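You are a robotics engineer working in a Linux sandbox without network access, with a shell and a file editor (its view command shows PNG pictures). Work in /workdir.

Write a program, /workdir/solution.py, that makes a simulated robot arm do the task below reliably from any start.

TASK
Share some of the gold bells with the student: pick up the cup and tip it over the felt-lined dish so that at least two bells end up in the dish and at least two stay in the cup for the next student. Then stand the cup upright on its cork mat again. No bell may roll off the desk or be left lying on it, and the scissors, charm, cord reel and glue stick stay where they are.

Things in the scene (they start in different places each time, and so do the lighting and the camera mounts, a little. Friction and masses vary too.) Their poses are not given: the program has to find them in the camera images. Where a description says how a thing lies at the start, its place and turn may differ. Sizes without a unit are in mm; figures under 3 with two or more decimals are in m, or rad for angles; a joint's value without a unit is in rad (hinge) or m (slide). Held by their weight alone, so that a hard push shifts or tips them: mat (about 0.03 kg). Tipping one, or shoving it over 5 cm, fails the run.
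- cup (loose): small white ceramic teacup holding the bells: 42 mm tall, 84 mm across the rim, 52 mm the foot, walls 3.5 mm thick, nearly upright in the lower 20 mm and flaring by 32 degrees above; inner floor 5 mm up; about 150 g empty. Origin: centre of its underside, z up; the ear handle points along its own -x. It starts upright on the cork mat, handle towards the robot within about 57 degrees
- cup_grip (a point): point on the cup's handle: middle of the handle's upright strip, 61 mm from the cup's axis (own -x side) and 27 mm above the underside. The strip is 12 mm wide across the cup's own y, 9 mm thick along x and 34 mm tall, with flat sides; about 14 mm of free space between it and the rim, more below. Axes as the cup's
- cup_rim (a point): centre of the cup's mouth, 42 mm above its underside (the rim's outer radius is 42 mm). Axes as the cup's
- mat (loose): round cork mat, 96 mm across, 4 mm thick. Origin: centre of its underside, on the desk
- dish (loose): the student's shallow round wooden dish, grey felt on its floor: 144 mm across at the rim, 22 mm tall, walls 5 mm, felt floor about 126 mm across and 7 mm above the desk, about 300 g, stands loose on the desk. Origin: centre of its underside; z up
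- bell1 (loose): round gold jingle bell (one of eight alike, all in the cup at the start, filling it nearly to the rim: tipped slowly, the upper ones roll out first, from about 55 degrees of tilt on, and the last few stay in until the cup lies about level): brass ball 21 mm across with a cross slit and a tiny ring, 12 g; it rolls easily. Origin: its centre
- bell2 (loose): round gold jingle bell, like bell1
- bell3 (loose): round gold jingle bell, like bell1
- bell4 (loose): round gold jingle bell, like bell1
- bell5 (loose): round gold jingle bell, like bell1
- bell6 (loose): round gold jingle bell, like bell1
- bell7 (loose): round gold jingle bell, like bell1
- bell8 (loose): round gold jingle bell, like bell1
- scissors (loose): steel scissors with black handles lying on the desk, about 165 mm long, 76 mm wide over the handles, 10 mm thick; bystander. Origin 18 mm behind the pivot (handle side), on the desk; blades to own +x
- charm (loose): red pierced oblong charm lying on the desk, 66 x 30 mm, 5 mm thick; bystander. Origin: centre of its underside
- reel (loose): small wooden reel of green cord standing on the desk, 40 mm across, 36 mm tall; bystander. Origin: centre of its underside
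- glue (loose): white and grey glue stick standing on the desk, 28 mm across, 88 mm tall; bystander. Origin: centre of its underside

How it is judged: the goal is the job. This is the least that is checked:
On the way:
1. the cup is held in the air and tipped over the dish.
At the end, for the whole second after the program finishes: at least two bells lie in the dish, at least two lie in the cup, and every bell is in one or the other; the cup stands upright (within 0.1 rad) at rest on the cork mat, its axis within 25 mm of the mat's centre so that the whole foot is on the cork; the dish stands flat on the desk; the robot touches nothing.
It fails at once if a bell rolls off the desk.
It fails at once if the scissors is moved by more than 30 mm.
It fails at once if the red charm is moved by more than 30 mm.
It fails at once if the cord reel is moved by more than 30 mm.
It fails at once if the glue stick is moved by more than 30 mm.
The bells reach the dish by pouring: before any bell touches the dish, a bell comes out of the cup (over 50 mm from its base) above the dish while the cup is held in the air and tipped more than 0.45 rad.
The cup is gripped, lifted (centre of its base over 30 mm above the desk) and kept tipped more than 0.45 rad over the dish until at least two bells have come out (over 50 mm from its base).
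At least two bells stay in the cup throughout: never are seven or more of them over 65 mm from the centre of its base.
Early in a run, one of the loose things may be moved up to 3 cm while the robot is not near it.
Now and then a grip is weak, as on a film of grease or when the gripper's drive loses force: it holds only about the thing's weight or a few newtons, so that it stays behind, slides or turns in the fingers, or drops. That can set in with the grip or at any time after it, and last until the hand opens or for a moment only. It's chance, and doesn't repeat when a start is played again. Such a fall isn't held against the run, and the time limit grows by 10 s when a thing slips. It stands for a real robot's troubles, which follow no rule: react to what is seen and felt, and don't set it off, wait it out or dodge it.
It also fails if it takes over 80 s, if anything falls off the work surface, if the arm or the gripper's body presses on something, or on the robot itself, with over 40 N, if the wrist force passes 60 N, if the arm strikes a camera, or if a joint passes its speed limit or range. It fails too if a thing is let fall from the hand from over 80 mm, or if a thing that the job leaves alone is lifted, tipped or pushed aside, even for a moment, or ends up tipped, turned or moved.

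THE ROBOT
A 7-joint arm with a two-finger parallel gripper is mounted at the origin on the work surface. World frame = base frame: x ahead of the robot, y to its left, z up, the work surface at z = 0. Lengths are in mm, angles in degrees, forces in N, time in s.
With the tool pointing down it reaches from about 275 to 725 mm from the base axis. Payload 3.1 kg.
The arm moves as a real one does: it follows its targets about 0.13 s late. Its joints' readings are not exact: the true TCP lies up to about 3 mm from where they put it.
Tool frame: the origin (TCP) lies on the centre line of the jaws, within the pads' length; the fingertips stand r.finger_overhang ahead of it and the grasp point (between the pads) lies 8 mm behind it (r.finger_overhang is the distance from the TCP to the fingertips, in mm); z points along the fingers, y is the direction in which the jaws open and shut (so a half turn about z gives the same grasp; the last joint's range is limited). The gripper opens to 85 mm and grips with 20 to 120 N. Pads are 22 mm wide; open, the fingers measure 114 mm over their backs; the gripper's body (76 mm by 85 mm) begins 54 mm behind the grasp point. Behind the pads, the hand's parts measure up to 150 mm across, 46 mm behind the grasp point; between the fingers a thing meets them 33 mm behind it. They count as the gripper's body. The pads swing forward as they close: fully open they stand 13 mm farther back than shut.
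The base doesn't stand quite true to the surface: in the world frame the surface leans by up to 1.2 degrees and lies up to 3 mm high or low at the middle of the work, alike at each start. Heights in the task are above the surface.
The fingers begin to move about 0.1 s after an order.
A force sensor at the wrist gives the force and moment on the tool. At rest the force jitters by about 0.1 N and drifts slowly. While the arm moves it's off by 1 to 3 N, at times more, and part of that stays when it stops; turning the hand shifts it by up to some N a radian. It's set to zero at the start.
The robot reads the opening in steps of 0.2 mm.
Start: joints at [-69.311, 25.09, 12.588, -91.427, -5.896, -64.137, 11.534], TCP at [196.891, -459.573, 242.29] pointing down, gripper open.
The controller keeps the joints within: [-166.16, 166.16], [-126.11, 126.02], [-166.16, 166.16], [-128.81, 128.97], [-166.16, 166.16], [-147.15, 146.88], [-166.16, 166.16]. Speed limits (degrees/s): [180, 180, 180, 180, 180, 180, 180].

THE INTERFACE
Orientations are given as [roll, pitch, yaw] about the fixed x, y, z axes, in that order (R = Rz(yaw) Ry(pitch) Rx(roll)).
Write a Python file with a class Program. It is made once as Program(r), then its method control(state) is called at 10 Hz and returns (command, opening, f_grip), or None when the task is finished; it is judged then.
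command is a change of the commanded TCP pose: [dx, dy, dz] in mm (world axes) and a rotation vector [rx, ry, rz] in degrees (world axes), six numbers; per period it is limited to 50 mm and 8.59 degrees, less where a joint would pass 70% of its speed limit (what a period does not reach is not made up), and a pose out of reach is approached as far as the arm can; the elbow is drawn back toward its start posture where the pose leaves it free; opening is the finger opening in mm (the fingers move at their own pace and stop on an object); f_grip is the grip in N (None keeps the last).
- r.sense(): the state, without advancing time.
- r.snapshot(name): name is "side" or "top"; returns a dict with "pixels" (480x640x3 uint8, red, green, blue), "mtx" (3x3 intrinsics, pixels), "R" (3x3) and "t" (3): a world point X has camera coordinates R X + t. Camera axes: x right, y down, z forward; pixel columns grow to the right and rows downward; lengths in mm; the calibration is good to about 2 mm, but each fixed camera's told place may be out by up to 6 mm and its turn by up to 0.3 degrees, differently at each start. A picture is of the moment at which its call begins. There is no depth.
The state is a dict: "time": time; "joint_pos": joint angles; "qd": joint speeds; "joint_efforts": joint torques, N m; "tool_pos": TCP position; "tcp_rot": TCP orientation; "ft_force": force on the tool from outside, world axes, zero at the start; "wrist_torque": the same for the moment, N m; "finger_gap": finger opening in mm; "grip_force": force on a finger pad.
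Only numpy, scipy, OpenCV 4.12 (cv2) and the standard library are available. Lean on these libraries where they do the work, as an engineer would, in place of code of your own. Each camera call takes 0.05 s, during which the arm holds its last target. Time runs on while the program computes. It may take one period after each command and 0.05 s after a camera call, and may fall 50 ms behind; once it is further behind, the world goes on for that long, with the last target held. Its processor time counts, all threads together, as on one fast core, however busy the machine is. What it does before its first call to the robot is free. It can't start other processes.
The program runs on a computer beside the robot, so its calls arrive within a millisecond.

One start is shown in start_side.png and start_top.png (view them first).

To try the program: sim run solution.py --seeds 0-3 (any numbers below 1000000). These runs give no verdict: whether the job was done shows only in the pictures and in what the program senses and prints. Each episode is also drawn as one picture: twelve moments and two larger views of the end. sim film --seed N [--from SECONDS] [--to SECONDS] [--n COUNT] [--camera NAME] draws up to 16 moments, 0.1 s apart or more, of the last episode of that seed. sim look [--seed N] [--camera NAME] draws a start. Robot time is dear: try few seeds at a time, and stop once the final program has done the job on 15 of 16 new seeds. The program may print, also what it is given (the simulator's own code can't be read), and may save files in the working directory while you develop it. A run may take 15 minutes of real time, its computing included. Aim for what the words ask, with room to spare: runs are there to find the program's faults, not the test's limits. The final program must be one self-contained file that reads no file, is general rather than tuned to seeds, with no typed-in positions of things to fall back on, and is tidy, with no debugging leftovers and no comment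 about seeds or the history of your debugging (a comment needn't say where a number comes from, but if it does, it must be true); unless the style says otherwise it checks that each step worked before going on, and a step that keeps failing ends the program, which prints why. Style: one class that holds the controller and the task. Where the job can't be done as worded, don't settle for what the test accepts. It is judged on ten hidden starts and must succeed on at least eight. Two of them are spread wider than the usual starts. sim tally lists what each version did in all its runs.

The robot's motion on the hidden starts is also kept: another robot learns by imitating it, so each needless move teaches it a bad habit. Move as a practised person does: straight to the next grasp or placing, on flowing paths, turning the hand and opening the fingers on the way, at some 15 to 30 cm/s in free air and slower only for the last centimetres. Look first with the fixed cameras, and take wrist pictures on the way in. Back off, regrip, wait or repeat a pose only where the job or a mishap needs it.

View /workdir/start_side.png

View /workdir/start_top.png

```bash
cd /workdir; ls -la; sim --help; nproc; python3 -c "import cv2,scipy,numpy;print(cv2.__version__,scipy.__version__,numpy.__version__)"
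```

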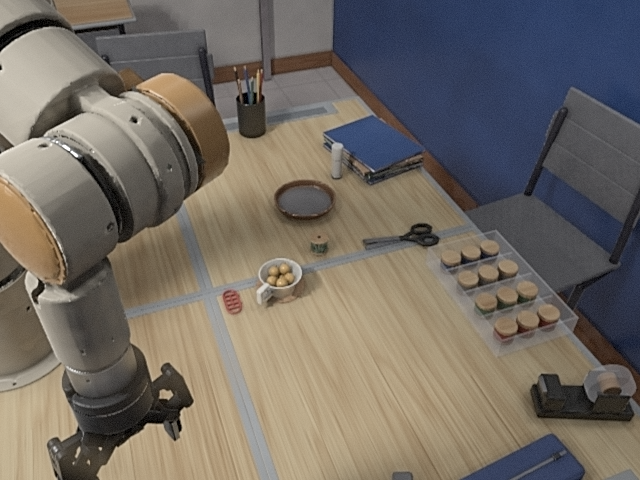

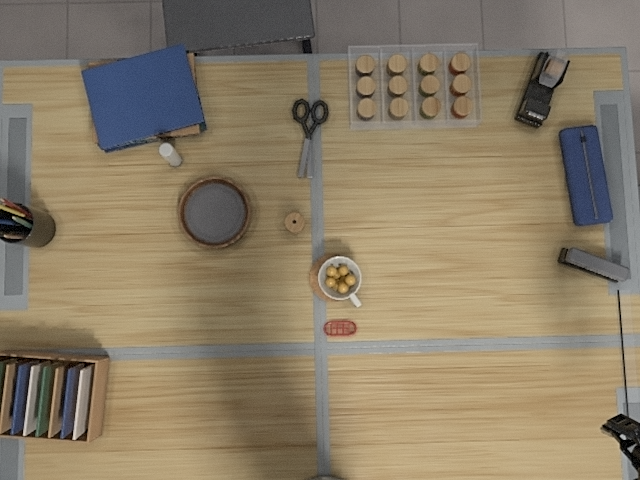

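```text
total 888
drwxr-xr-x  3 agent agent   4096 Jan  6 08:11 .
drwxr-xr-x 23 root  root    4096 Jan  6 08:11 ..
drwxr-xr-x  2 agent agent   4096 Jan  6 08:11 pics
-rw-r--r--  1 agent agent 463674 Jan  1  1970 start_side.png
-rw-r--r--  1 agent agent 427886 Jan  1  1970 start_top.png
usage: sim [-h] {run,look,film,tally} ...

positional arguments:
  {run,look,film,tally}

options:
  -h, --help            show this help message and exit
4
4.12.0 1.16.1 2.3.5
```

```bash
cd /workdir; for c in run look film tally; do sim $c --help; done; ls pics; python3 -c "import matplotlib; print(matplotlib.__version__)"; pip list 2>/dev/null
```

```text
usage: sim run [-h] [--seeds SEEDS] [--film] program

positional arguments:
  program

options:
  -h, --help     show this help message and exit
  --seeds SEEDS
  --film
usage: sim look [-h] [--seed SEED] [--camera CAMERA]

options:
  -h, --help       show this help message and exit
  --seed SEED
  --camera CAMERA
usage: sim film [-h] [--seed SEED] [--from START] [--to STOP] [--n N]
                [--camera CAMERA]

options:
  -h, --help       show this help message and exit
  --seed SEED
  --from START
  --to STOP
  --n N
  --camera CAMERA
usage: sim tally [-h] [program]

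positional arguments:
  program

options:
  -h, --help  show this help message and exit
Traceback (most recent call last):
  File "<string>", line 1, in <module>
    import matplotlib; print(matplotlib.__version__)
    ^^^^^^^^^^^^^^^^^
ModuleNotFoundError: No module named 'matplotlib'
```

```bash
cd /workdir; mkdir -p data; cat > cap.py <<'E'
import numpy as np, pickle, os, glob
class Program:
    def __init__(s,r):
        s.r=r
        d={n:r.snapshot(n) for n in('top','side')}
        d['state']=r.sense()
        print(d['state'], r.finger_overhang, [a for a in dir(r) if not a.startswith('_')])
        for n in('top','side'): print(n,d[n]['mtx'],d[n]['R'],-np.array(d[n]['R']).T@d[n]['t'])
        import time
        pickle.dump(d,open('data/cap_%d.pkl'%time.time_ns(),'wb'))
    def control(s,st): return None
E
time sim run cap.py --seeds 0-1; for i in 0 1 2; do sim look --seed $i; done; ls data pics
```

```text
seed 0: ran (1.4 s)
  peaks (forces smoothed over 0.04 s; joint_speed as a share of its limit): {'wrist_N': 0.23, 'joint_speed': 0.0}
  printed:
    {'time': 0.1, 'joint_pos': array([-69.30905861,  25.09215854,  12.6379727 , -91.76803617,
            -5.82656934, -64.13269545,  11.53304177]), 'qd': array([ 0.30033326,  0.02767764,  0.1827556 ,  0.04574965,  0.16345398,
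            0.00351062, -0.00140036]), 'joint_efforts': array([-2.71033332e-01, -8.88498444e+01, -3.46509774e+00,  2.07711736e+01,
           -1.84244139e+00, -1.69322216e-01, -7.80002616e-03]), 'tool_pos': array([ 196.24699698, -456.71935397,  240.40140258]), 'tcp_rot': array([-179.9710705 ,    0.34803528,  -66.76051544]), 'ft_force': array([-0.12602528, -0.18087972,  0.01161357]), 'wrist_torque': array([-0.00263329,  0.00250317, -0.0065889 ]), 'grip_force': 0.0, 'finger_gap': 85.463} 11.0 ['PlanningError', 'finger_overhang', 'sense', 'snapshot']
    top [[602.12525461   0.         312.83034368]
     [  0.         602.12525461 237.13546415]
     [  0.           0.           1.        ]] [[-0.00737243 -0.99993438  0.00876858]
     [-0.99265666  0.00625942 -0.12080389]
     [ 0.12074108 -0.0095948  -0.99263766]] [ 446.95663903    9.48017852 1189.48331671]
    side [[606.92437692   0.         315.27676129]
     [  0.         606.92437692 235.99852801]
     [  0.           0.           1.        ]] [[ 0.93629557 -0.35089978  0.01483094]
     [-0.21493065 -0.60586775 -0.76598243]
     [ 0.27776866  0.71399833 -0.6426904 ]] [ 250.8852952  -861.55554635  830.81199014]
seed 1: ran (1.4 s)
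  peaks (forces smoothed over 0.04 s; joint_speed as a share of its limit): {'wrist_N': 0.23, 'joint_speed': 0.0}
  printed:
    {'time': 0.1, 'joint_pos': array([-69.31222596,  25.09216009,  12.63748994, -91.76401241,
            -5.82968937, -64.13262082,  11.5343163 ]), 'qd': array([ 0.40463738,  0.15426283,  0.20734519,  0.01631457,  0.04795068,
            0.09254578, -0.00351028]), 'joint_efforts': array([-2.42834228e-01, -8.88729303e+01, -3.45615576e+00,  2.07907034e+01,
           -1.80781240e+00, -1.67283199e-01,  1.27978013e-02]), 'tool_pos': array([ 196.2212741 , -456.77250907,  240.4258917 ]), 'tcp_rot': array([-179.97338858,    0.34345466,  -66.7644044 ]), 'ft_force': array([ 0.07562668,  0.00416993, -0.00841921]), 'wrist_torque': array([-0.00124372,  0.00960898, -0.00568506]), 'grip_force': 0.0, 'finger_gap': 85.463} 11.0 ['PlanningError', 'finger_overhang', 'sense', 'snapshot']
    top [[602.12525461   0.         312.83034368]
     [  0.         602.12525461 237.13546415]
     [  0.           0.           1.        ]] [[-0.02004814 -0.99979294  0.00348594]
     [-0.99131444  0.01942461 -0.13007064]
     [ 0.12997599 -0.00606334 -0.9914986 ]] [ 429.31385761   20.19644498 1210.35510981]
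    side [[606.92437692   0.         315.27676129]
     [  0.         606.92437692 235.99852801]
     [  0.           0.           1.        ]] [[ 0.92801234 -0.37233584 -0.01261429]
     [-0.25158719 -0.60136635 -0.75832869]
     [ 0.27476714  0.70691197 -0.65175032]] [ 250.35827233 -847.12815077  845.12864344]
2 run
picture: /workdir/pics/look_1.png
picture: /workdir/pics/look_2.png
picture: /workdir/pics/look_3.png
data:
cap_1799223199503965971.pkl
cap_1799223199517775821.pkl

pics:
look_1.png
look_2.png
look_3.png

real	0m4.004s
user	0m0.032s
sys	0m0.004s
```

```bash
cd /workdir; rm data/*; sed -i '/print/d' cap.py; sim run cap.py --seeds 0-23 >/dev/null; ls data | wc -l; cat > mont.py <<'E'
import pickle,glob,cv2,numpy as np
fs=sorted(glob.glob('data/cap_*'))
for n,crop in(('top',(60,420,120,520)),('side',(100,420,130,530))):
  for k in range(2):
    ims=[pickle.load(open(f,'rb'))[n]['pixels'][crop[0]:crop[1],crop[2]:crop[3],::-1] for f in fs[12*k:12*k+12]]
    cv2.imwrite(f'pics/m_{n}{k}.png',np.vstack([np.hstack(ims[4*i:4*i+4]) for i in range(3)]))
E
python3 mont.py
```

View /workdir/pics/m_top0.png

View /workdir/pics/m_top1.png

View /workdir/pics/m_side0.png

View /workdir/pics/look_1.png

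```text
24
```

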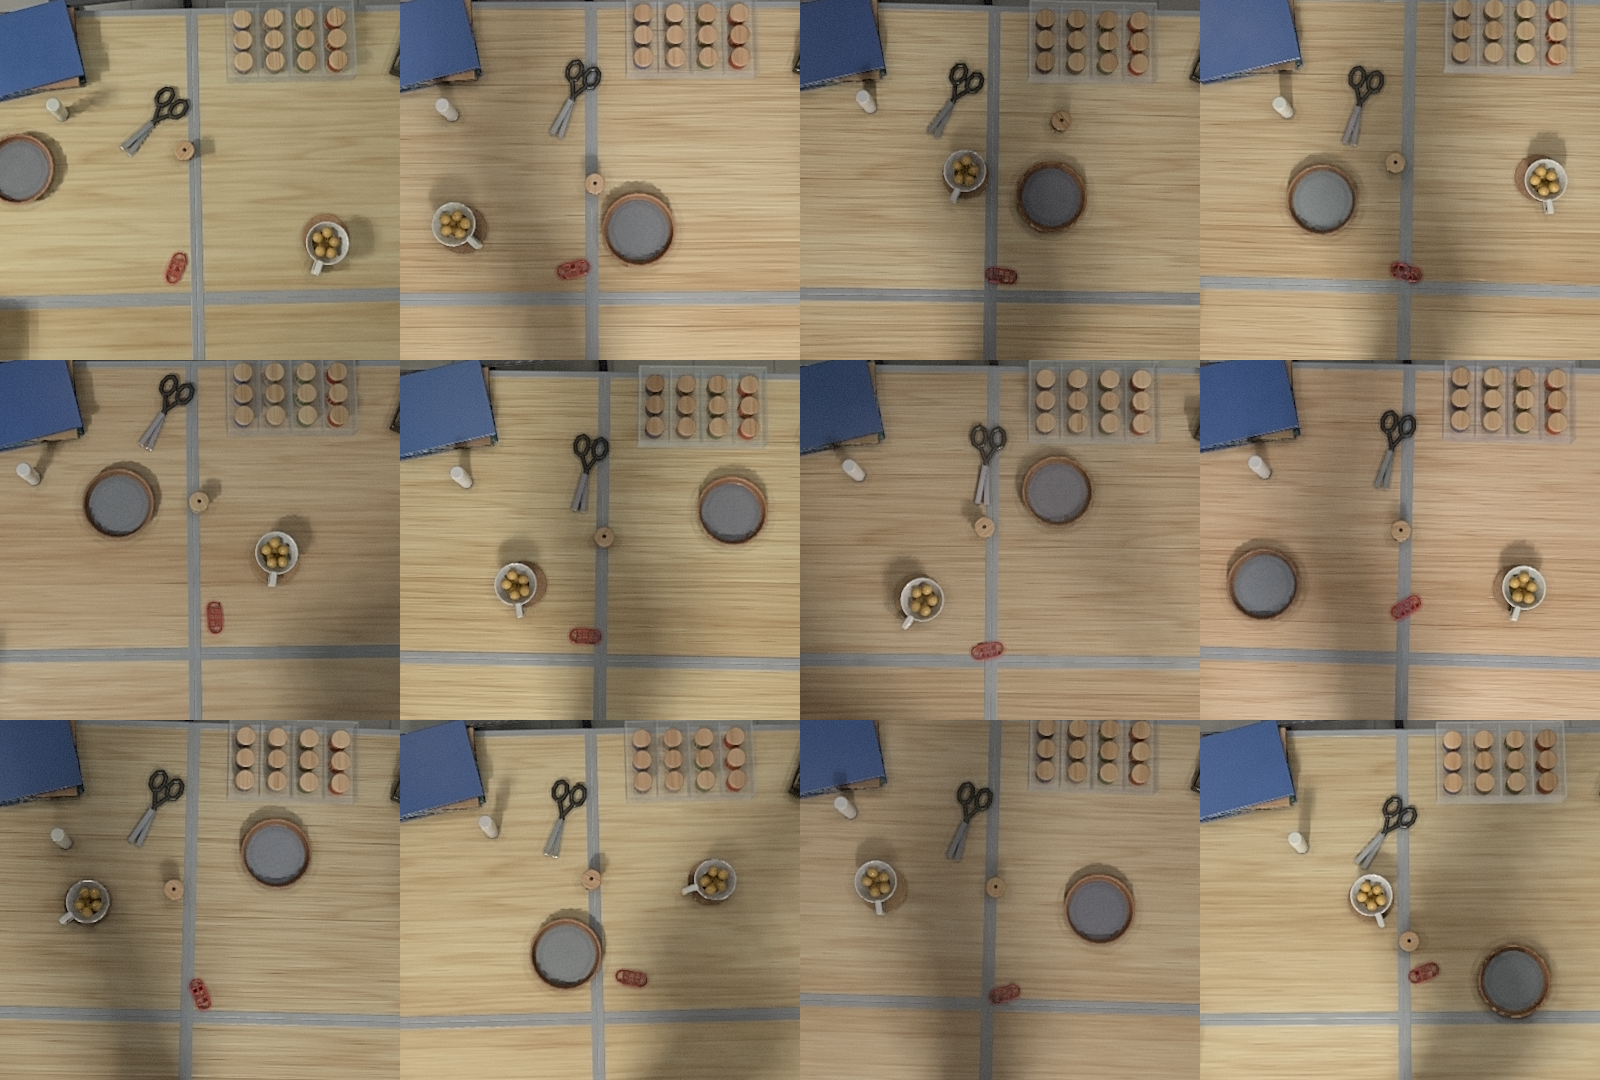

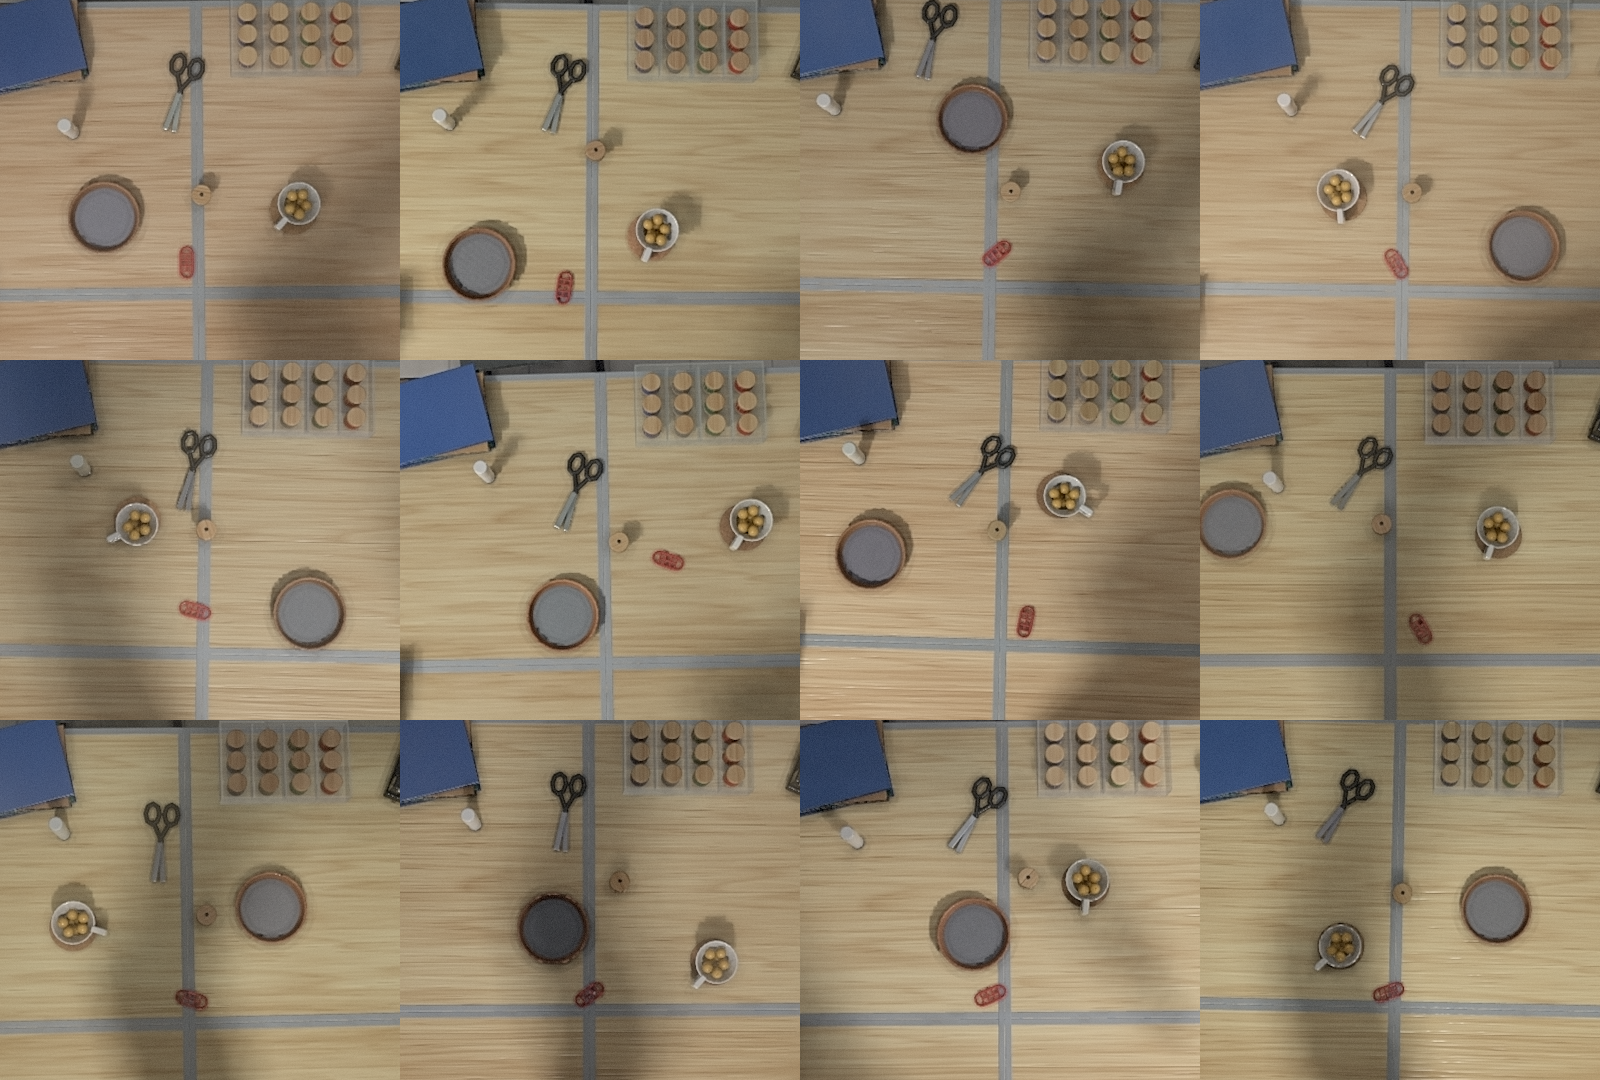

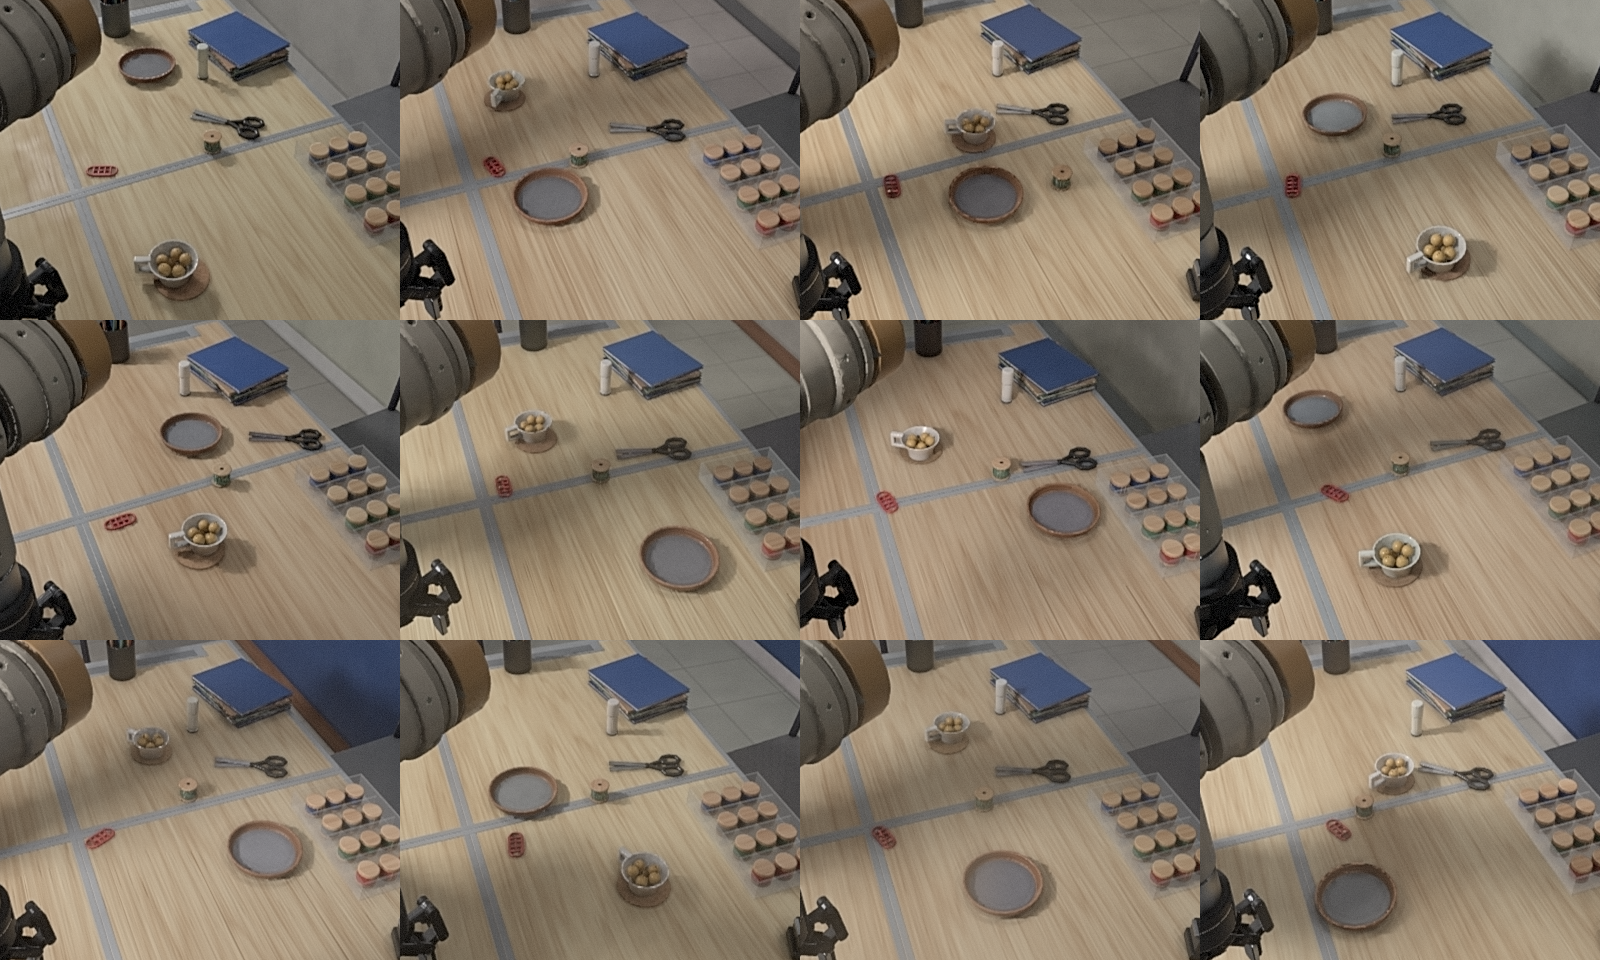

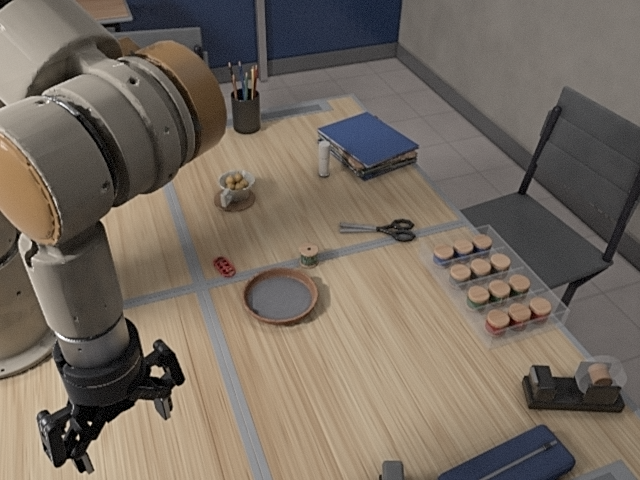

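```bash
cd /workdir; cat > zoom.py <<'E'
import pickle,glob,cv2,numpy as np
fs=sorted(glob.glob('data/cap_*'))
P=[(327,243),(54,224),(164,171),(345,180),(276,193),(115,223),(121,239),(324,227),(88,181),(314,160),(76,161),(170,176),(298,203),(256,230),(322,161),(138,190),(137,164),(351,161),(264,136),(297,167),(73,203),(316,242),(286,160),(140,226)]
T=[];S=[]
for f,p in zip(fs,P):
    d=pickle.load(open(f,'rb'));c=d['top'];u,v=p[0]+120,p[1]+60
    o=-c['R'].T@c['t'];r=c['R'].T@np.linalg.solve(c['mtx'],[u,v,1]);X=o+r*(46-o[2])/r[2]
    print(X.round())
    T.append(cv2.resize(c['pixels'][v-44:v+44,u-44:u+44,::-1],None,fx=3,fy=3,interpolation=cv2.INTER_CUBIC))
    c=d['side'];q=c['mtx']@(c['R']@(X-[0,0,15])+c['t']);u,v=(q[:2]/q[2]).astype(int)
    S.append(cv2.resize(c['pixels'][v-44:v+44,u-44:u+44,::-1],None,fx=3,fy=3,interpolation=cv2.INTER_CUBIC))
for n,I in(('t',T),('s',S)): cv2.imwrite(f'pics/z{n}.png',np.vstack([np.hstack(I[6*i:6*i+6]) for i in range(4)]))
E
python3 zoom.py
```

View /workdir/pics/zt.png

View /workdir/pics/zs.png

```text
[ 449. -242.   46.]
[498. 262.  46.]
[600.  57.  46.]
[ 567. -273.   46.]
[ 541. -158.   46.]
[495. 168.  46.]
[468. 132.  46.]
[ 492. -230.   46.]
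[570. 193.  46.]
[ 621. -234.   46.]
[588. 224.  46.]
[583.  65.  46.]
[ 529. -193.   46.]
[ 482. -120.   46.]
[ 600. -248.   46.]
[544. 131.  46.]
[593. 137.  46.]
[ 617. -294.   46.]
[ 647. -116.   46.]
[ 615. -203.   46.]
[552. 225.  46.]
[ 444. -252.   46.]
[ 610. -161.   46.]
[469. 105.  46.]
```

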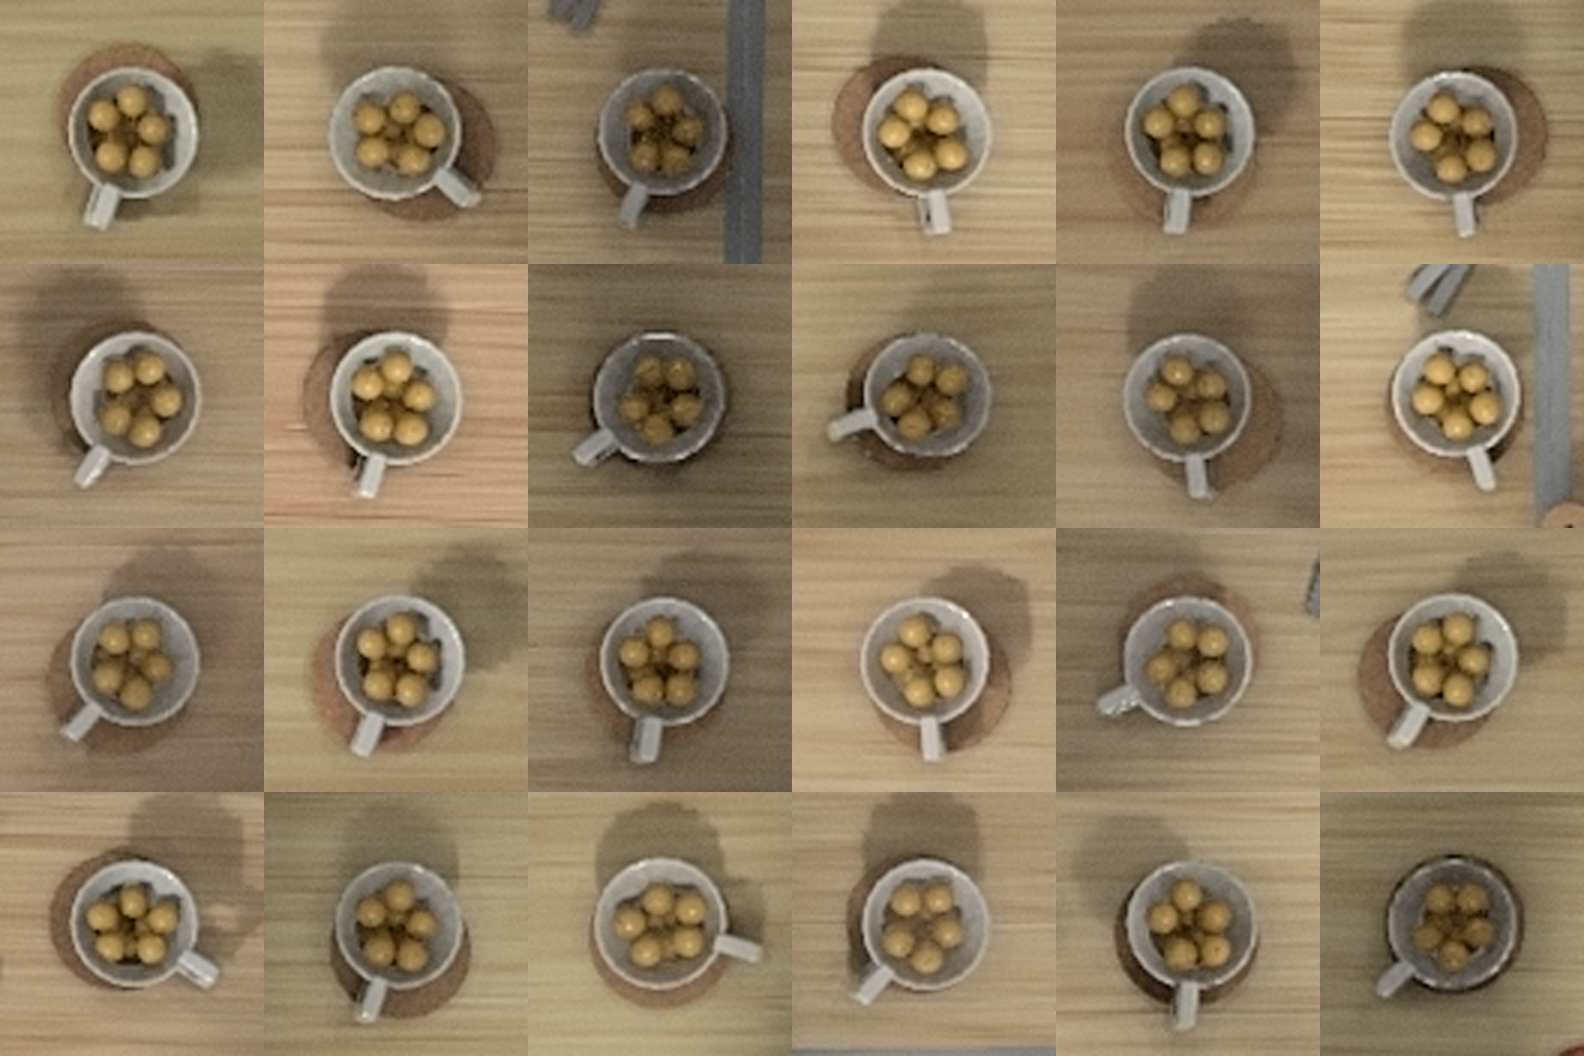

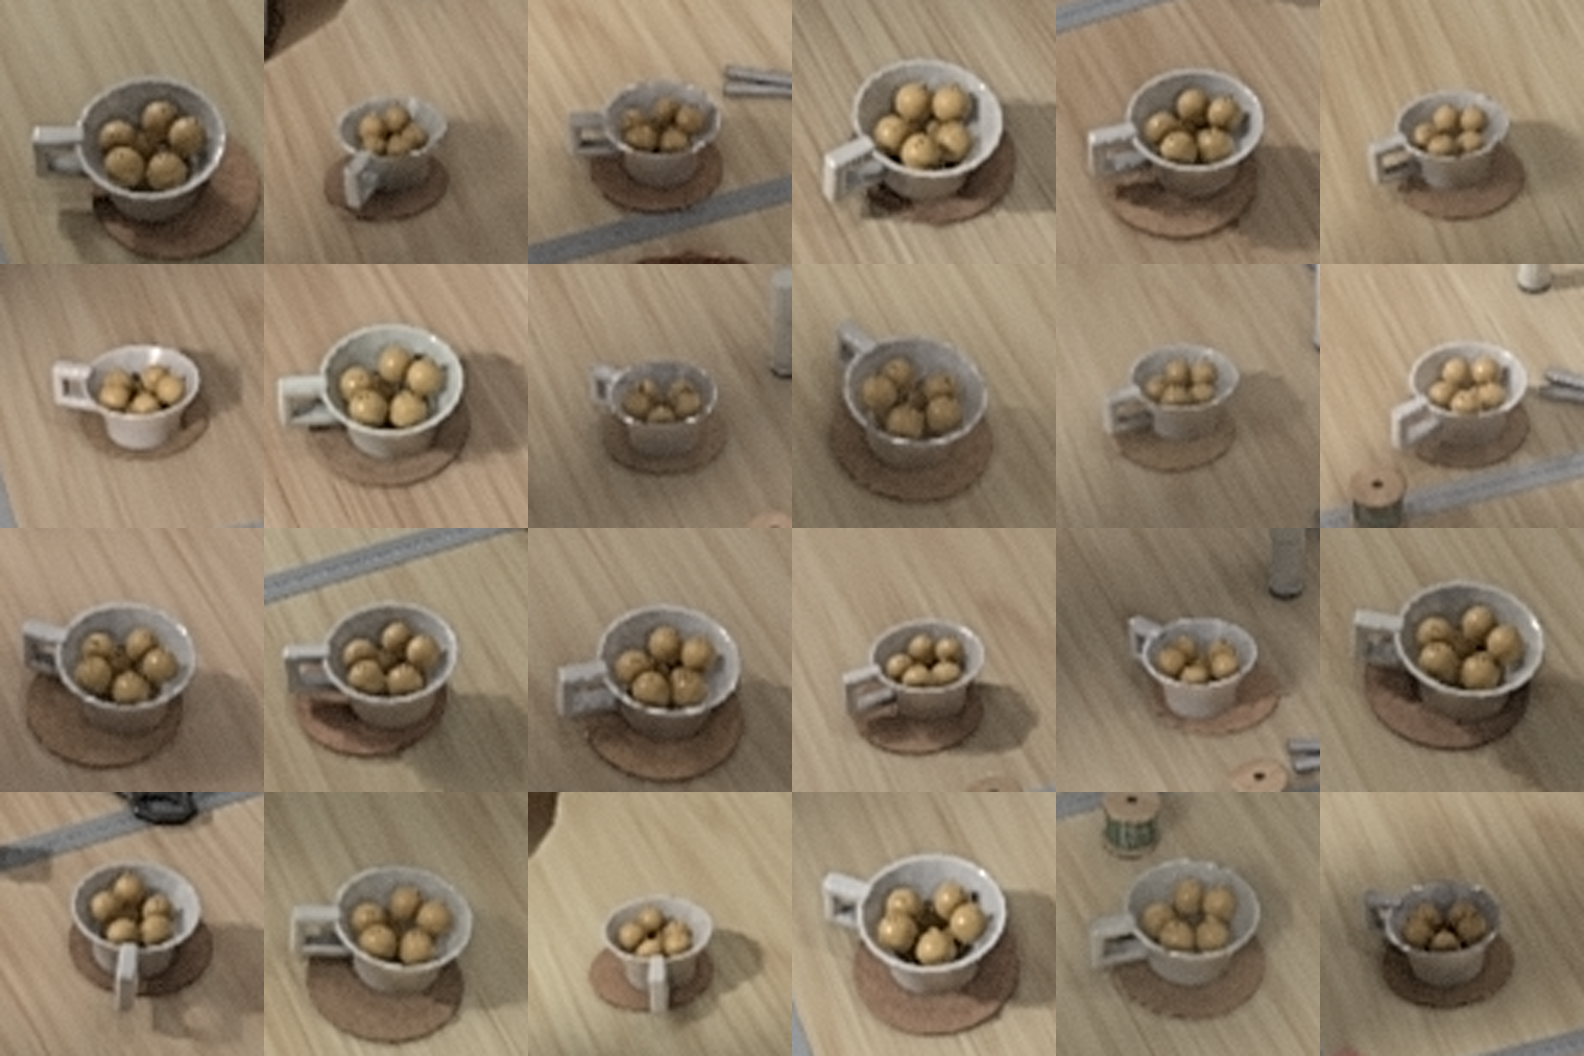

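```bash
cd /workdir; cat > probe.py <<'E'
import numpy as np, pickle
from scipy.spatial.transform import Rotation as Ro
def ori(yaw,inc,roll=0): return Ro.from_euler('z',yaw,degrees=True)*Ro.from_euler('x',roll,degrees=True)*Ro.from_euler('y',-inc,degrees=True)*Ro.from_euler('x',180,degrees=True)
class Program:
    def __init__(s,r):
        s.r=r; st=r.sense(); s.p=st['tool_pos'].copy(); s.R=Ro.from_euler('xyz',st['tcp_rot'],degrees=True)
        s.log=[]; s.g=s.run(); s.op=0; s.pics=[]
    def step(s,p,R):
        c=np.r_[p-s.p,(R*s.R.inv()).as_rotvec(degrees=True)]; s.p=p; s.R=R
        yield c,s.op,40
    def go(s,p,R,T,hold=5):
        p0,R0=s.p,s.R; w=(R*R0.inv()).as_rotvec(); n=int(T*10)
        for i in range(1,n+1):
            u=i/n;u=u*u*(3-2*u)
            yield from s.step(p0+u*(np.array(p)-p0),Ro.from_rotvec(u*w)*R0)
        for i in range(hold): yield from s.step(s.p,s.R)
    def touch(s,x,y,yaw,T):
        yield from s.go([x,y,130],ori(yaw,0),T,0)
        yield from s.go([x,y,26],ori(yaw,0),0.9,4)
        f0=s.st['ft_force'][2]
        while s.st['ft_force'][2]-f0<3 and s.p[2]>-5: yield from s.step(s.p-[0,0,0.7],s.R)
        print('touch',s.st['tool_pos'],s.p,s.st['ft_force'][2]-f0)
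        s.snap()
        yield from s.go([x,y,130],ori(yaw,0),0.8,0)
    def snap(s): s.pics.append((s.st,{n:s.r.snapshot(n) for n in('top','side')}))
    def run(s):
        for a in [(400,-330,-40,2),(620,-300,-25,1.5),(470,-80,0,1.5),(640,-90,0,1.2),(520,130,10,1.6),(420,280,30,1.5)]:
            yield from s.touch(*a)
        for p,R,T in [([560,150,150],ori(15,25),1.6),([560,150,150],ori(-60,25),2),([560,150,170],ori(-60,-45),2),([560,0,170],ori(0,25),2.5),([560,-100,170],ori(0,25,55),2),([560,-100,170],ori(0,25,-55),3),([500,-200,150],ori(70,25),2.5),([500,-200,150],ori(70,-45),2)]:
            yield from s.go(p,R,T); s.snap(); print(s.st['joint_pos'].round(),(s.st['tool_pos']-s.p).round(1),s.st['ft_force'].round(2),s.st['wrist_torque'].round(3))
    def control(s,st):
        s.st=st; s.log.append((st,s.p.copy(),s.R.as_matrix()))
        o=next(s.g,None)
        if o is None: pickle.dump((s.log,s.pics),open('data/probe.pkl','wb'))
        return o
E
sim run probe.py --seeds 0; ls pics
```

```text
seed 0: ran (61.0 s)
  peaks (forces smoothed over 0.04 s; joint_speed as a share of its limit): {'wrist_N': 23.75, 'joint_speed': 0.7}
  printed:
    touch [ 400.64200005 -332.87755385   11.65009257] [ 400.  -330.     8.5] 12.155721415041183
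    touch [ 620.59889023 -302.89370356   13.52537111] [ 620.  -300.     9.9] 11.797744808916946
    touch [470.55847749 -82.92187863  17.19894628] [470.  -80.   14.1] 13.735278589821323
    touch [640.68157436 -92.86420387  12.08545516] [640.  -90.    9.2] 4.321089879115952
    touch [520.62712811 127.1404165    9.37003011] [520.  130.    6.4] 5.404689655658762
    touch [420.62456366 277.0935177    7.49723238] [420.  280.    4.3] 15.09811546581316
    [  24.   33.   -3. -109.   -5.  -13.   11.] [-0.5 -5.1  1. ] [-6.36 -3.78 -1.86] [-0.221  0.593  0.027]
    [ 48.  56. -26. -77.  -6. -51.  96.] [ 0.7 -2.4  1.7] [-0.28 -0.52 -2.09] [ 0.352  0.248 -0.013]
    [-16.  57.  33. -54.  14. -93.  67.] [-0.6 -2.8  1.8] [-0.29 -0.79  3.63] [-0.479 -0.287  0.006]
    [   6.   27.    1. -115.  -14.  -13.   20.] [ 0.7 -2.6  2.1] [-5.74 -2.63 -2.01] [-0.088  0.594  0.006]
    [-68.  48.  46. -94.  32. -56. -38.] [ 0.3 -3.9  1.7] [-5.22 -1.75  1.53] [-0.631  0.43   0.126]
    [  55.   86.  -56. -101.   -7.  -12.   34.] [ 2.  -1.4  2.2] [-5.65 -6.33 -3.59] [ 0.611  0.62  -0.212]
    [ -30.   40.  -16. -102. -129.   45.   40.] [33.7 18.7  6.9] [-6.6  -8.11 -2.12] [-0.495  0.516  0.056]
    [  30.   89.  -82.  -81. -136.   49.   81.] [35.3 19.   7.1] [-6.43 -8.48  3.43] [ 0.45   0.165 -0.055]
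seed 0 drawn, picture: /workdir/pics/film_27_0.png
1 run
film_27_0.png
look_1.png
look_2.png
look_3.png
m_side0.png
m_side1.png
m_top0.png
m_top1.png
zs.png
zt.png
```

View /workdir/pics/film_27_0.png

```bash
cd /workdir; cat > fitk.py <<'E'
import pickle,numpy as np
from scipy.spatial.transform import Rotation as Ro
from scipy.optimize import least_squares
np.set_printoptions(precision=3,suppress=True,linewidth=170)
log,pics=pickle.load(open('data/probe.pkl','rb'))
Q=np.radians([l[0]['joint_pos'] for l in log]);P=np.array([l[0]['tool_pos'] for l in log]);R=Ro.from_euler('xyz',[l[0]['tcp_rot'] for l in log],degrees=True)
import itertools
def fk(Q,sg,off):
    Rm=Ro.identity(len(Q));p=np.zeros((len(Q),3));A=[]
    for i in range(7):
        A.append(Rm.as_matrix())
        ax=np.array([0,0,1.] if i%2==0 else [0,1.,0])*sg[i]
        Rm=Rm*Ro.from_rotvec(Q[:,i:i+1]*ax)
    A.append(Rm.as_matrix())
    return Rm,A
best=[]
for sg in itertools.product([1,-1],repeat=7):
    Rm,A=fk(Q,sg,0);D=Rm.inv()*R;m=D.mean();best.append(((D*m.inv()).magnitude().mean(),sg,m.as_euler('xyz',degrees=True)))
best.sort(key=lambda b:b[0]);print(best[:3])
Rm,A=fk(Q,best[0][1],0)
M=np.concatenate([A[i][:,:,[0,2]] for i in (0,2,3,4,5,6,7)]+[A[i][:,:,[1]] for i in (1,3,5,7)],2).reshape(len(Q)*3,-1)
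x=np.linalg.lstsq(M,P.ravel(),rcond=1e-6)[0];print(x,np.abs(M@x-P.ravel()).max())
for i in list(range(0,75)):
    l=log[i];print(round(l[0]['time'],2),l[1],l[0]['tool_pos'],l[0]['ft_force'],l[0]['finger_gap'])
E
python3 fitk.py
```

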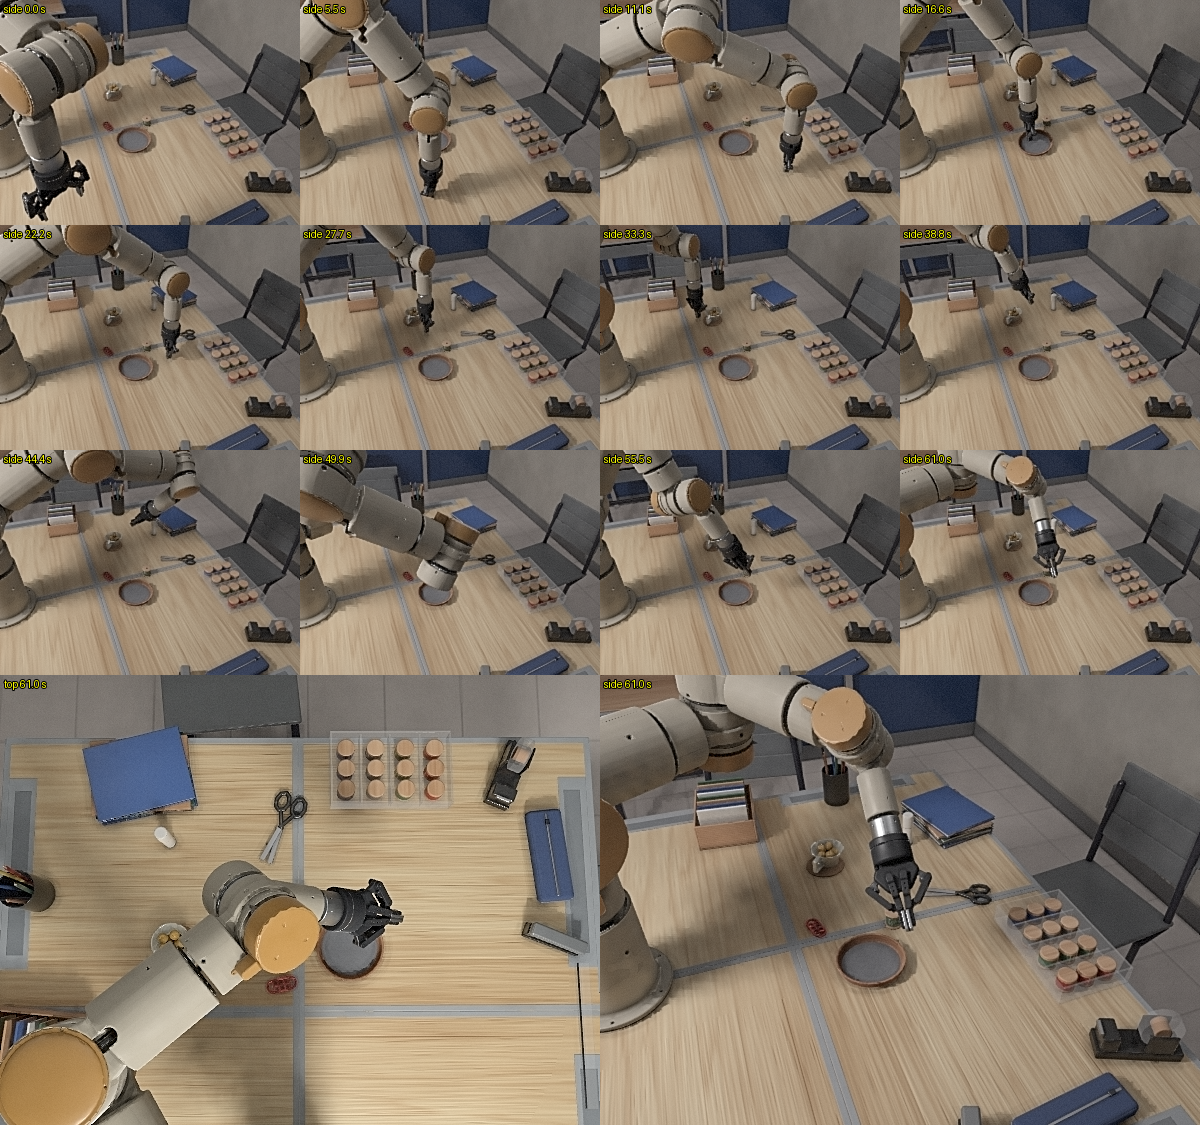

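```text
[(np.float64(3.719407084047346e-16), (1, 1, 1, -1, 1, -1, 1), array([  0.   ,   0.   , 179.978])), (np.float64(0.4195062453192543), (1, 1, 1, -1, -1, -1, 1), array([-13.697,   4.696, 169.266])), (np.float64(0.4640540549484222), (1, -1, 1, 1, 1, 1, 1), array([ -1.55 ,   6.7  , 179.887]))]
[ -0.    365.96    0.    208.345  -0.    208.345   0.    163.39   -0.    163.39   -0.    174.65   -0.    174.65  119.4   -99.33  -74.02   -0.   ] 1.9326762412674725e-12
0.0 [ 196.309 -456.698  240.404] [ 196.309 -456.698  240.404] [0. 0. 0.] 85.463
0.1 [ 197.785 -455.78   239.604] [ 196.291 -456.724  240.394] [-0.119 -0.176  0.073] 85.463
0.2 [ 202.012 -453.151  237.313] [ 196.251 -456.725  240.381] [-1.299  0.135 -0.176] 73.283
0.3 [ 208.683 -449.001  233.697] [ 200.582 -456.53   239.681] [-0.593 -0.431  0.599] 59.073
0.4 [ 217.492 -443.522  228.922] [ 206.939 -452.654  236.435] [-1.423 -0.115  0.536] 44.051
0.5 [ 228.135 -436.902  223.154] [ 216.595 -447.208  232.437] [-0.702 -0.059  0.35 ] 28.217
0.6 [ 240.306 -429.332  216.557] [ 227.523 -441.105  228.144] [-1.49  -0.216  0.058] 12.18
0.7 [ 253.699 -421.001  209.298] [ 239.768 -433.864  221.777] [-1.819 -0.119  0.219] 0.203
0.8 [ 268.008 -412.101  201.542] [ 252.861 -425.308  213.498] [-1.697  0.311 -0.483] 0.0
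0.9 [ 282.928 -402.82   193.455] [ 266.927 -416.291  205.047] [-1.836 -0.467 -0.313] 0.0
1.0 [ 298.154 -393.349  185.202] [ 281.69  -407.067  196.752] [-1.261  0.276 -0.801] 0.0
1.1 [ 313.38  -383.878  176.949] [ 296.893 -397.589  188.549] [-1.569  0.089 -0.348] 0.0
1.2 [ 328.301 -374.598  168.862] [ 312.089 -388.088  180.29 ] [-0.957  1.019 -0.536] 0.0
1.3 [ 342.61  -365.697  161.106] [ 326.977 -378.758  172.142] [-3.033 -0.102 -0.369] 0.0
1.4 [ 356.003 -357.367  153.847] [ 341.399 -369.748  164.329] [-2.045  1.388 -0.688] 0.0
1.5 [ 368.173 -349.797  147.251] [ 354.78  -361.36   156.827] [-1.932  0.811 -0.195] 0.0
1.6 [ 378.816 -343.177  141.482] [ 366.202 -353.162  149.623] [-2.281  0.928 -0.087] 0.0
1.7 [ 387.626 -337.697  136.707] [ 375.629 -345.429  142.978] [-2.751  0.219 -0.496] 0.0
1.8 [ 394.297 -333.548  133.091] [ 384.945 -340.138  138.233] [-3.018  0.387 -0.469] 0.0
1.9 [ 398.523 -330.919  130.8  ] [ 392.885 -336.588  135.119] [-2.175  0.024 -0.233] 0.0
2.0 [ 400. -330.  130.] [ 398.036 -333.651  132.804] [-2.68  -0.164 -0.183] 0.0
2.1 [ 400.    -330.     126.433] [ 401.441 -331.913  131.571] [-2.848  0.065  0.347] 0.0
2.2 [ 400.    -330.     116.875] [ 402.318 -332.615  128.751] [-3.85   0.035  0.537] 0.0
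2.3 [ 400.    -330.     103.037] [ 403.676 -335.025  121.469] [-2.92   0.3    1.177] 0.0
2.4 [ 400.    -330.      86.631] [ 403.085 -334.717  107.785] [-3.077  0.002 -0.4  ] 0.0
2.5 [ 400.    -330.      69.369] [ 402.454 -334.048   91.329] [-3.469 -0.17  -0.188] 0.0
2.6 [ 400.    -330.      52.963] [ 402.494 -333.943   74.241] [-3.332 -0.717 -0.265] 0.0
2.7 [ 400.    -330.      39.125] [ 402.376 -333.68    57.567] [-3.053  0.563 -1.113] 0.0
2.8 [ 400.    -330.      29.567] [ 402.122 -333.299   43.125] [-2.166 -0.197 -1.381] 0.0
2.9 [ 400. -330.   26.] [ 401.224 -332.778   32.832] [-2.492 -0.508 -0.703] 0.0
3.0 [ 400. -330.   26.] [ 400.754 -332.741   28.456] [-2.964 -0.739 -0.502] 0.0
3.1 [ 400. -330.   26.] [ 400.608 -333.292   28.186] [-2.546  0.28  -0.054] 0.0
3.2 [ 400. -330.   26.] [ 400.093 -333.441   28.304] [-3.011 -0.456 -0.243] 0.0
3.3 [ 400. -330.   26.] [ 399.643 -332.719   28.195] [-2.72  -0.319 -0.042] 0.0
3.4 [ 400.  -330.    25.3] [ 399.203 -332.187   27.586] [-3.202 -0.192 -0.046] 0.0
3.5 [ 400.  -330.    24.6] [ 399.892 -332.591   27.164] [-2.849  0.114 -0.15 ] 0.0
3.6 [ 400.  -330.    23.9] [ 400.231 -332.723   26.497] [-3.352  0.04  -0.385] 0.0
3.7 [ 400.  -330.    23.2] [ 400.305 -332.718   25.765] [-3.147 -0.095 -0.155] 0.0
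3.8 [ 400.  -330.    22.5] [ 400.44  -332.736   25.066] [-2.99  -0.173 -0.165] 0.0
3.9 [ 400.  -330.    21.8] [ 400.441 -332.857   24.415] [-2.975 -0.443 -0.441] 0.0
4.0 [ 400.  -330.    21.1] [ 400.535 -332.841   23.756] [-3.459  0.142 -0.293] 0.0
4.1 [ 400.  -330.    20.4] [ 400.599 -332.794   23.04 ] [-3.099 -0.206 -0.134] 0.0
4.2 [ 400.  -330.    19.7] [ 400.584 -332.882   22.36 ] [-2.963 -0.033  0.093] 0.0
4.3 [ 400. -330.   19.] [ 400.583 -332.859   21.656] [-2.875 -0.077 -0.027] 0.0
4.4 [ 400.  -330.    18.3] [ 400.542 -332.866   20.96 ] [-3.334  0.034 -0.048] 0.0
4.5 [ 400.  -330.    17.6] [ 400.602 -332.875   20.278] [-2.822 -0.089 -0.116] 0.0
4.6 [ 400.  -330.    16.9] [ 400.637 -332.842   19.583] [-2.816  0.062 -0.138] 0.0
4.7 [ 400.  -330.    16.2] [ 400.633 -332.845   18.875] [-3.206 -0.061  0.043] 0.0
4.8 [ 400.  -330.    15.5] [ 400.576 -332.843   18.175] [-2.997 -0.089 -0.303] 0.0
4.9 [ 400.  -330.    14.8] [ 400.605 -332.886   17.476] [-2.901 -0.104 -0.2  ] 0.0
5.0 [ 400.  -330.    14.1] [ 400.589 -332.878   16.787] [-3.062 -0.132 -0.03 ] 0.0
5.1 [ 400.  -330.    13.4] [ 400.572 -332.865   16.081] [-3.223 -0.16  -0.336] 0.0
5.2 [ 400.  -330.    12.7] [ 400.626 -332.85    15.359] [-3.267 -0.363 -0.36 ] 0.0
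5.3 [ 400. -330.   12.] [ 400.577 -332.863   14.669] [-2.852 -0.109 -0.226] 0.0
5.4 [ 400.  -330.    11.3] [ 400.618 -332.831   13.969] [-3.229  0.153 -0.345] 0.0
5.5 [ 400.  -330.    10.6] [ 400.638 -332.865   13.283] [-3.285 -0.308 -0.28 ] 0.0
5.6 [ 400.  -330.     9.9] [ 400.588 -332.811   12.555] [-3.215 -0.393 -0.125] 0.0
5.7 [ 400.  -330.     9.2] [ 400.566 -332.87    11.89 ] [-3.204 -0.123 -0.098] 0.0
5.8 [ 400.  -330.     8.5] [ 400.642 -332.878   11.65 ] [-4.406  3.053 12.113] 0.0
6.0 [ 400.    -330.      13.721] [ 400.658 -332.905   11.601] [-5.211  4.715 20.151] 0.0
6.1 [ 400.    -330.      27.484] [ 400.258 -332.265   12.128] [-2.222  0.29  -1.341] 0.0
6.2 [ 400.    -330.      46.943] [ 398.065 -331.242   23.156] [-3.378 -0.561 -0.614] 0.0
6.3 [ 400.   -330.     69.25] [ 400.685 -330.871   43.011] [-3.417 -1.031 -0.287] 0.0
6.4 [ 400.    -330.      91.557] [ 401.259 -331.17    65.108] [-3.398 -0.184 -0.865] 0.0
6.5 [ 400.    -330.     111.016] [ 401.479 -331.5     87.422] [-4.259 -0.393 -0.395] 0.0
6.6 [ 400.    -330.     124.779] [ 401.915 -331.848  107.507] [-3.464 -0.721  0.253] 0.0
6.7 [ 400. -330.  130.] [ 402.272 -332.131  122.401] [-1.91  -0.258  1.359] 0.0
6.8 [ 402.803 -329.618  130.   ] [ 402.169 -332.142  129.57 ] [-3.619 -0.187  0.614] 0.0
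6.9 [ 410.69  -328.542  130.   ] [ 403.579 -331.438  130.858] [-4.193 -0.064 -0.031] 0.0
7.0 [ 422.88 -326.88  130.  ] [ 410.523 -332.194  133.938] [-3.352  0.288  0.831] 0.0
7.1 [ 438.59  -324.738  130.   ] [ 420.691 -332.819  133.843] [-3.787 -0.213  0.607] 0.0
7.2 [ 457.037 -322.222  130.   ] [ 436.073 -329.633  132.675] [-3.99   0.123 -0.252] 0.0
7.3 [ 477.44 -319.44  130.  ] [ 453.915 -327.14   132.505] [-3.821 -0.344 -0.485] 0.0
7.4 [ 499.016 -316.498  130.   ] [ 473.953 -324.389  132.403] [-3.993  0.078  1.004] 0.0
7.5 [ 520.984 -313.502  130.   ] [ 495.214 -321.414  132.259] [-3.991 -0.112  0.182] 0.0
```

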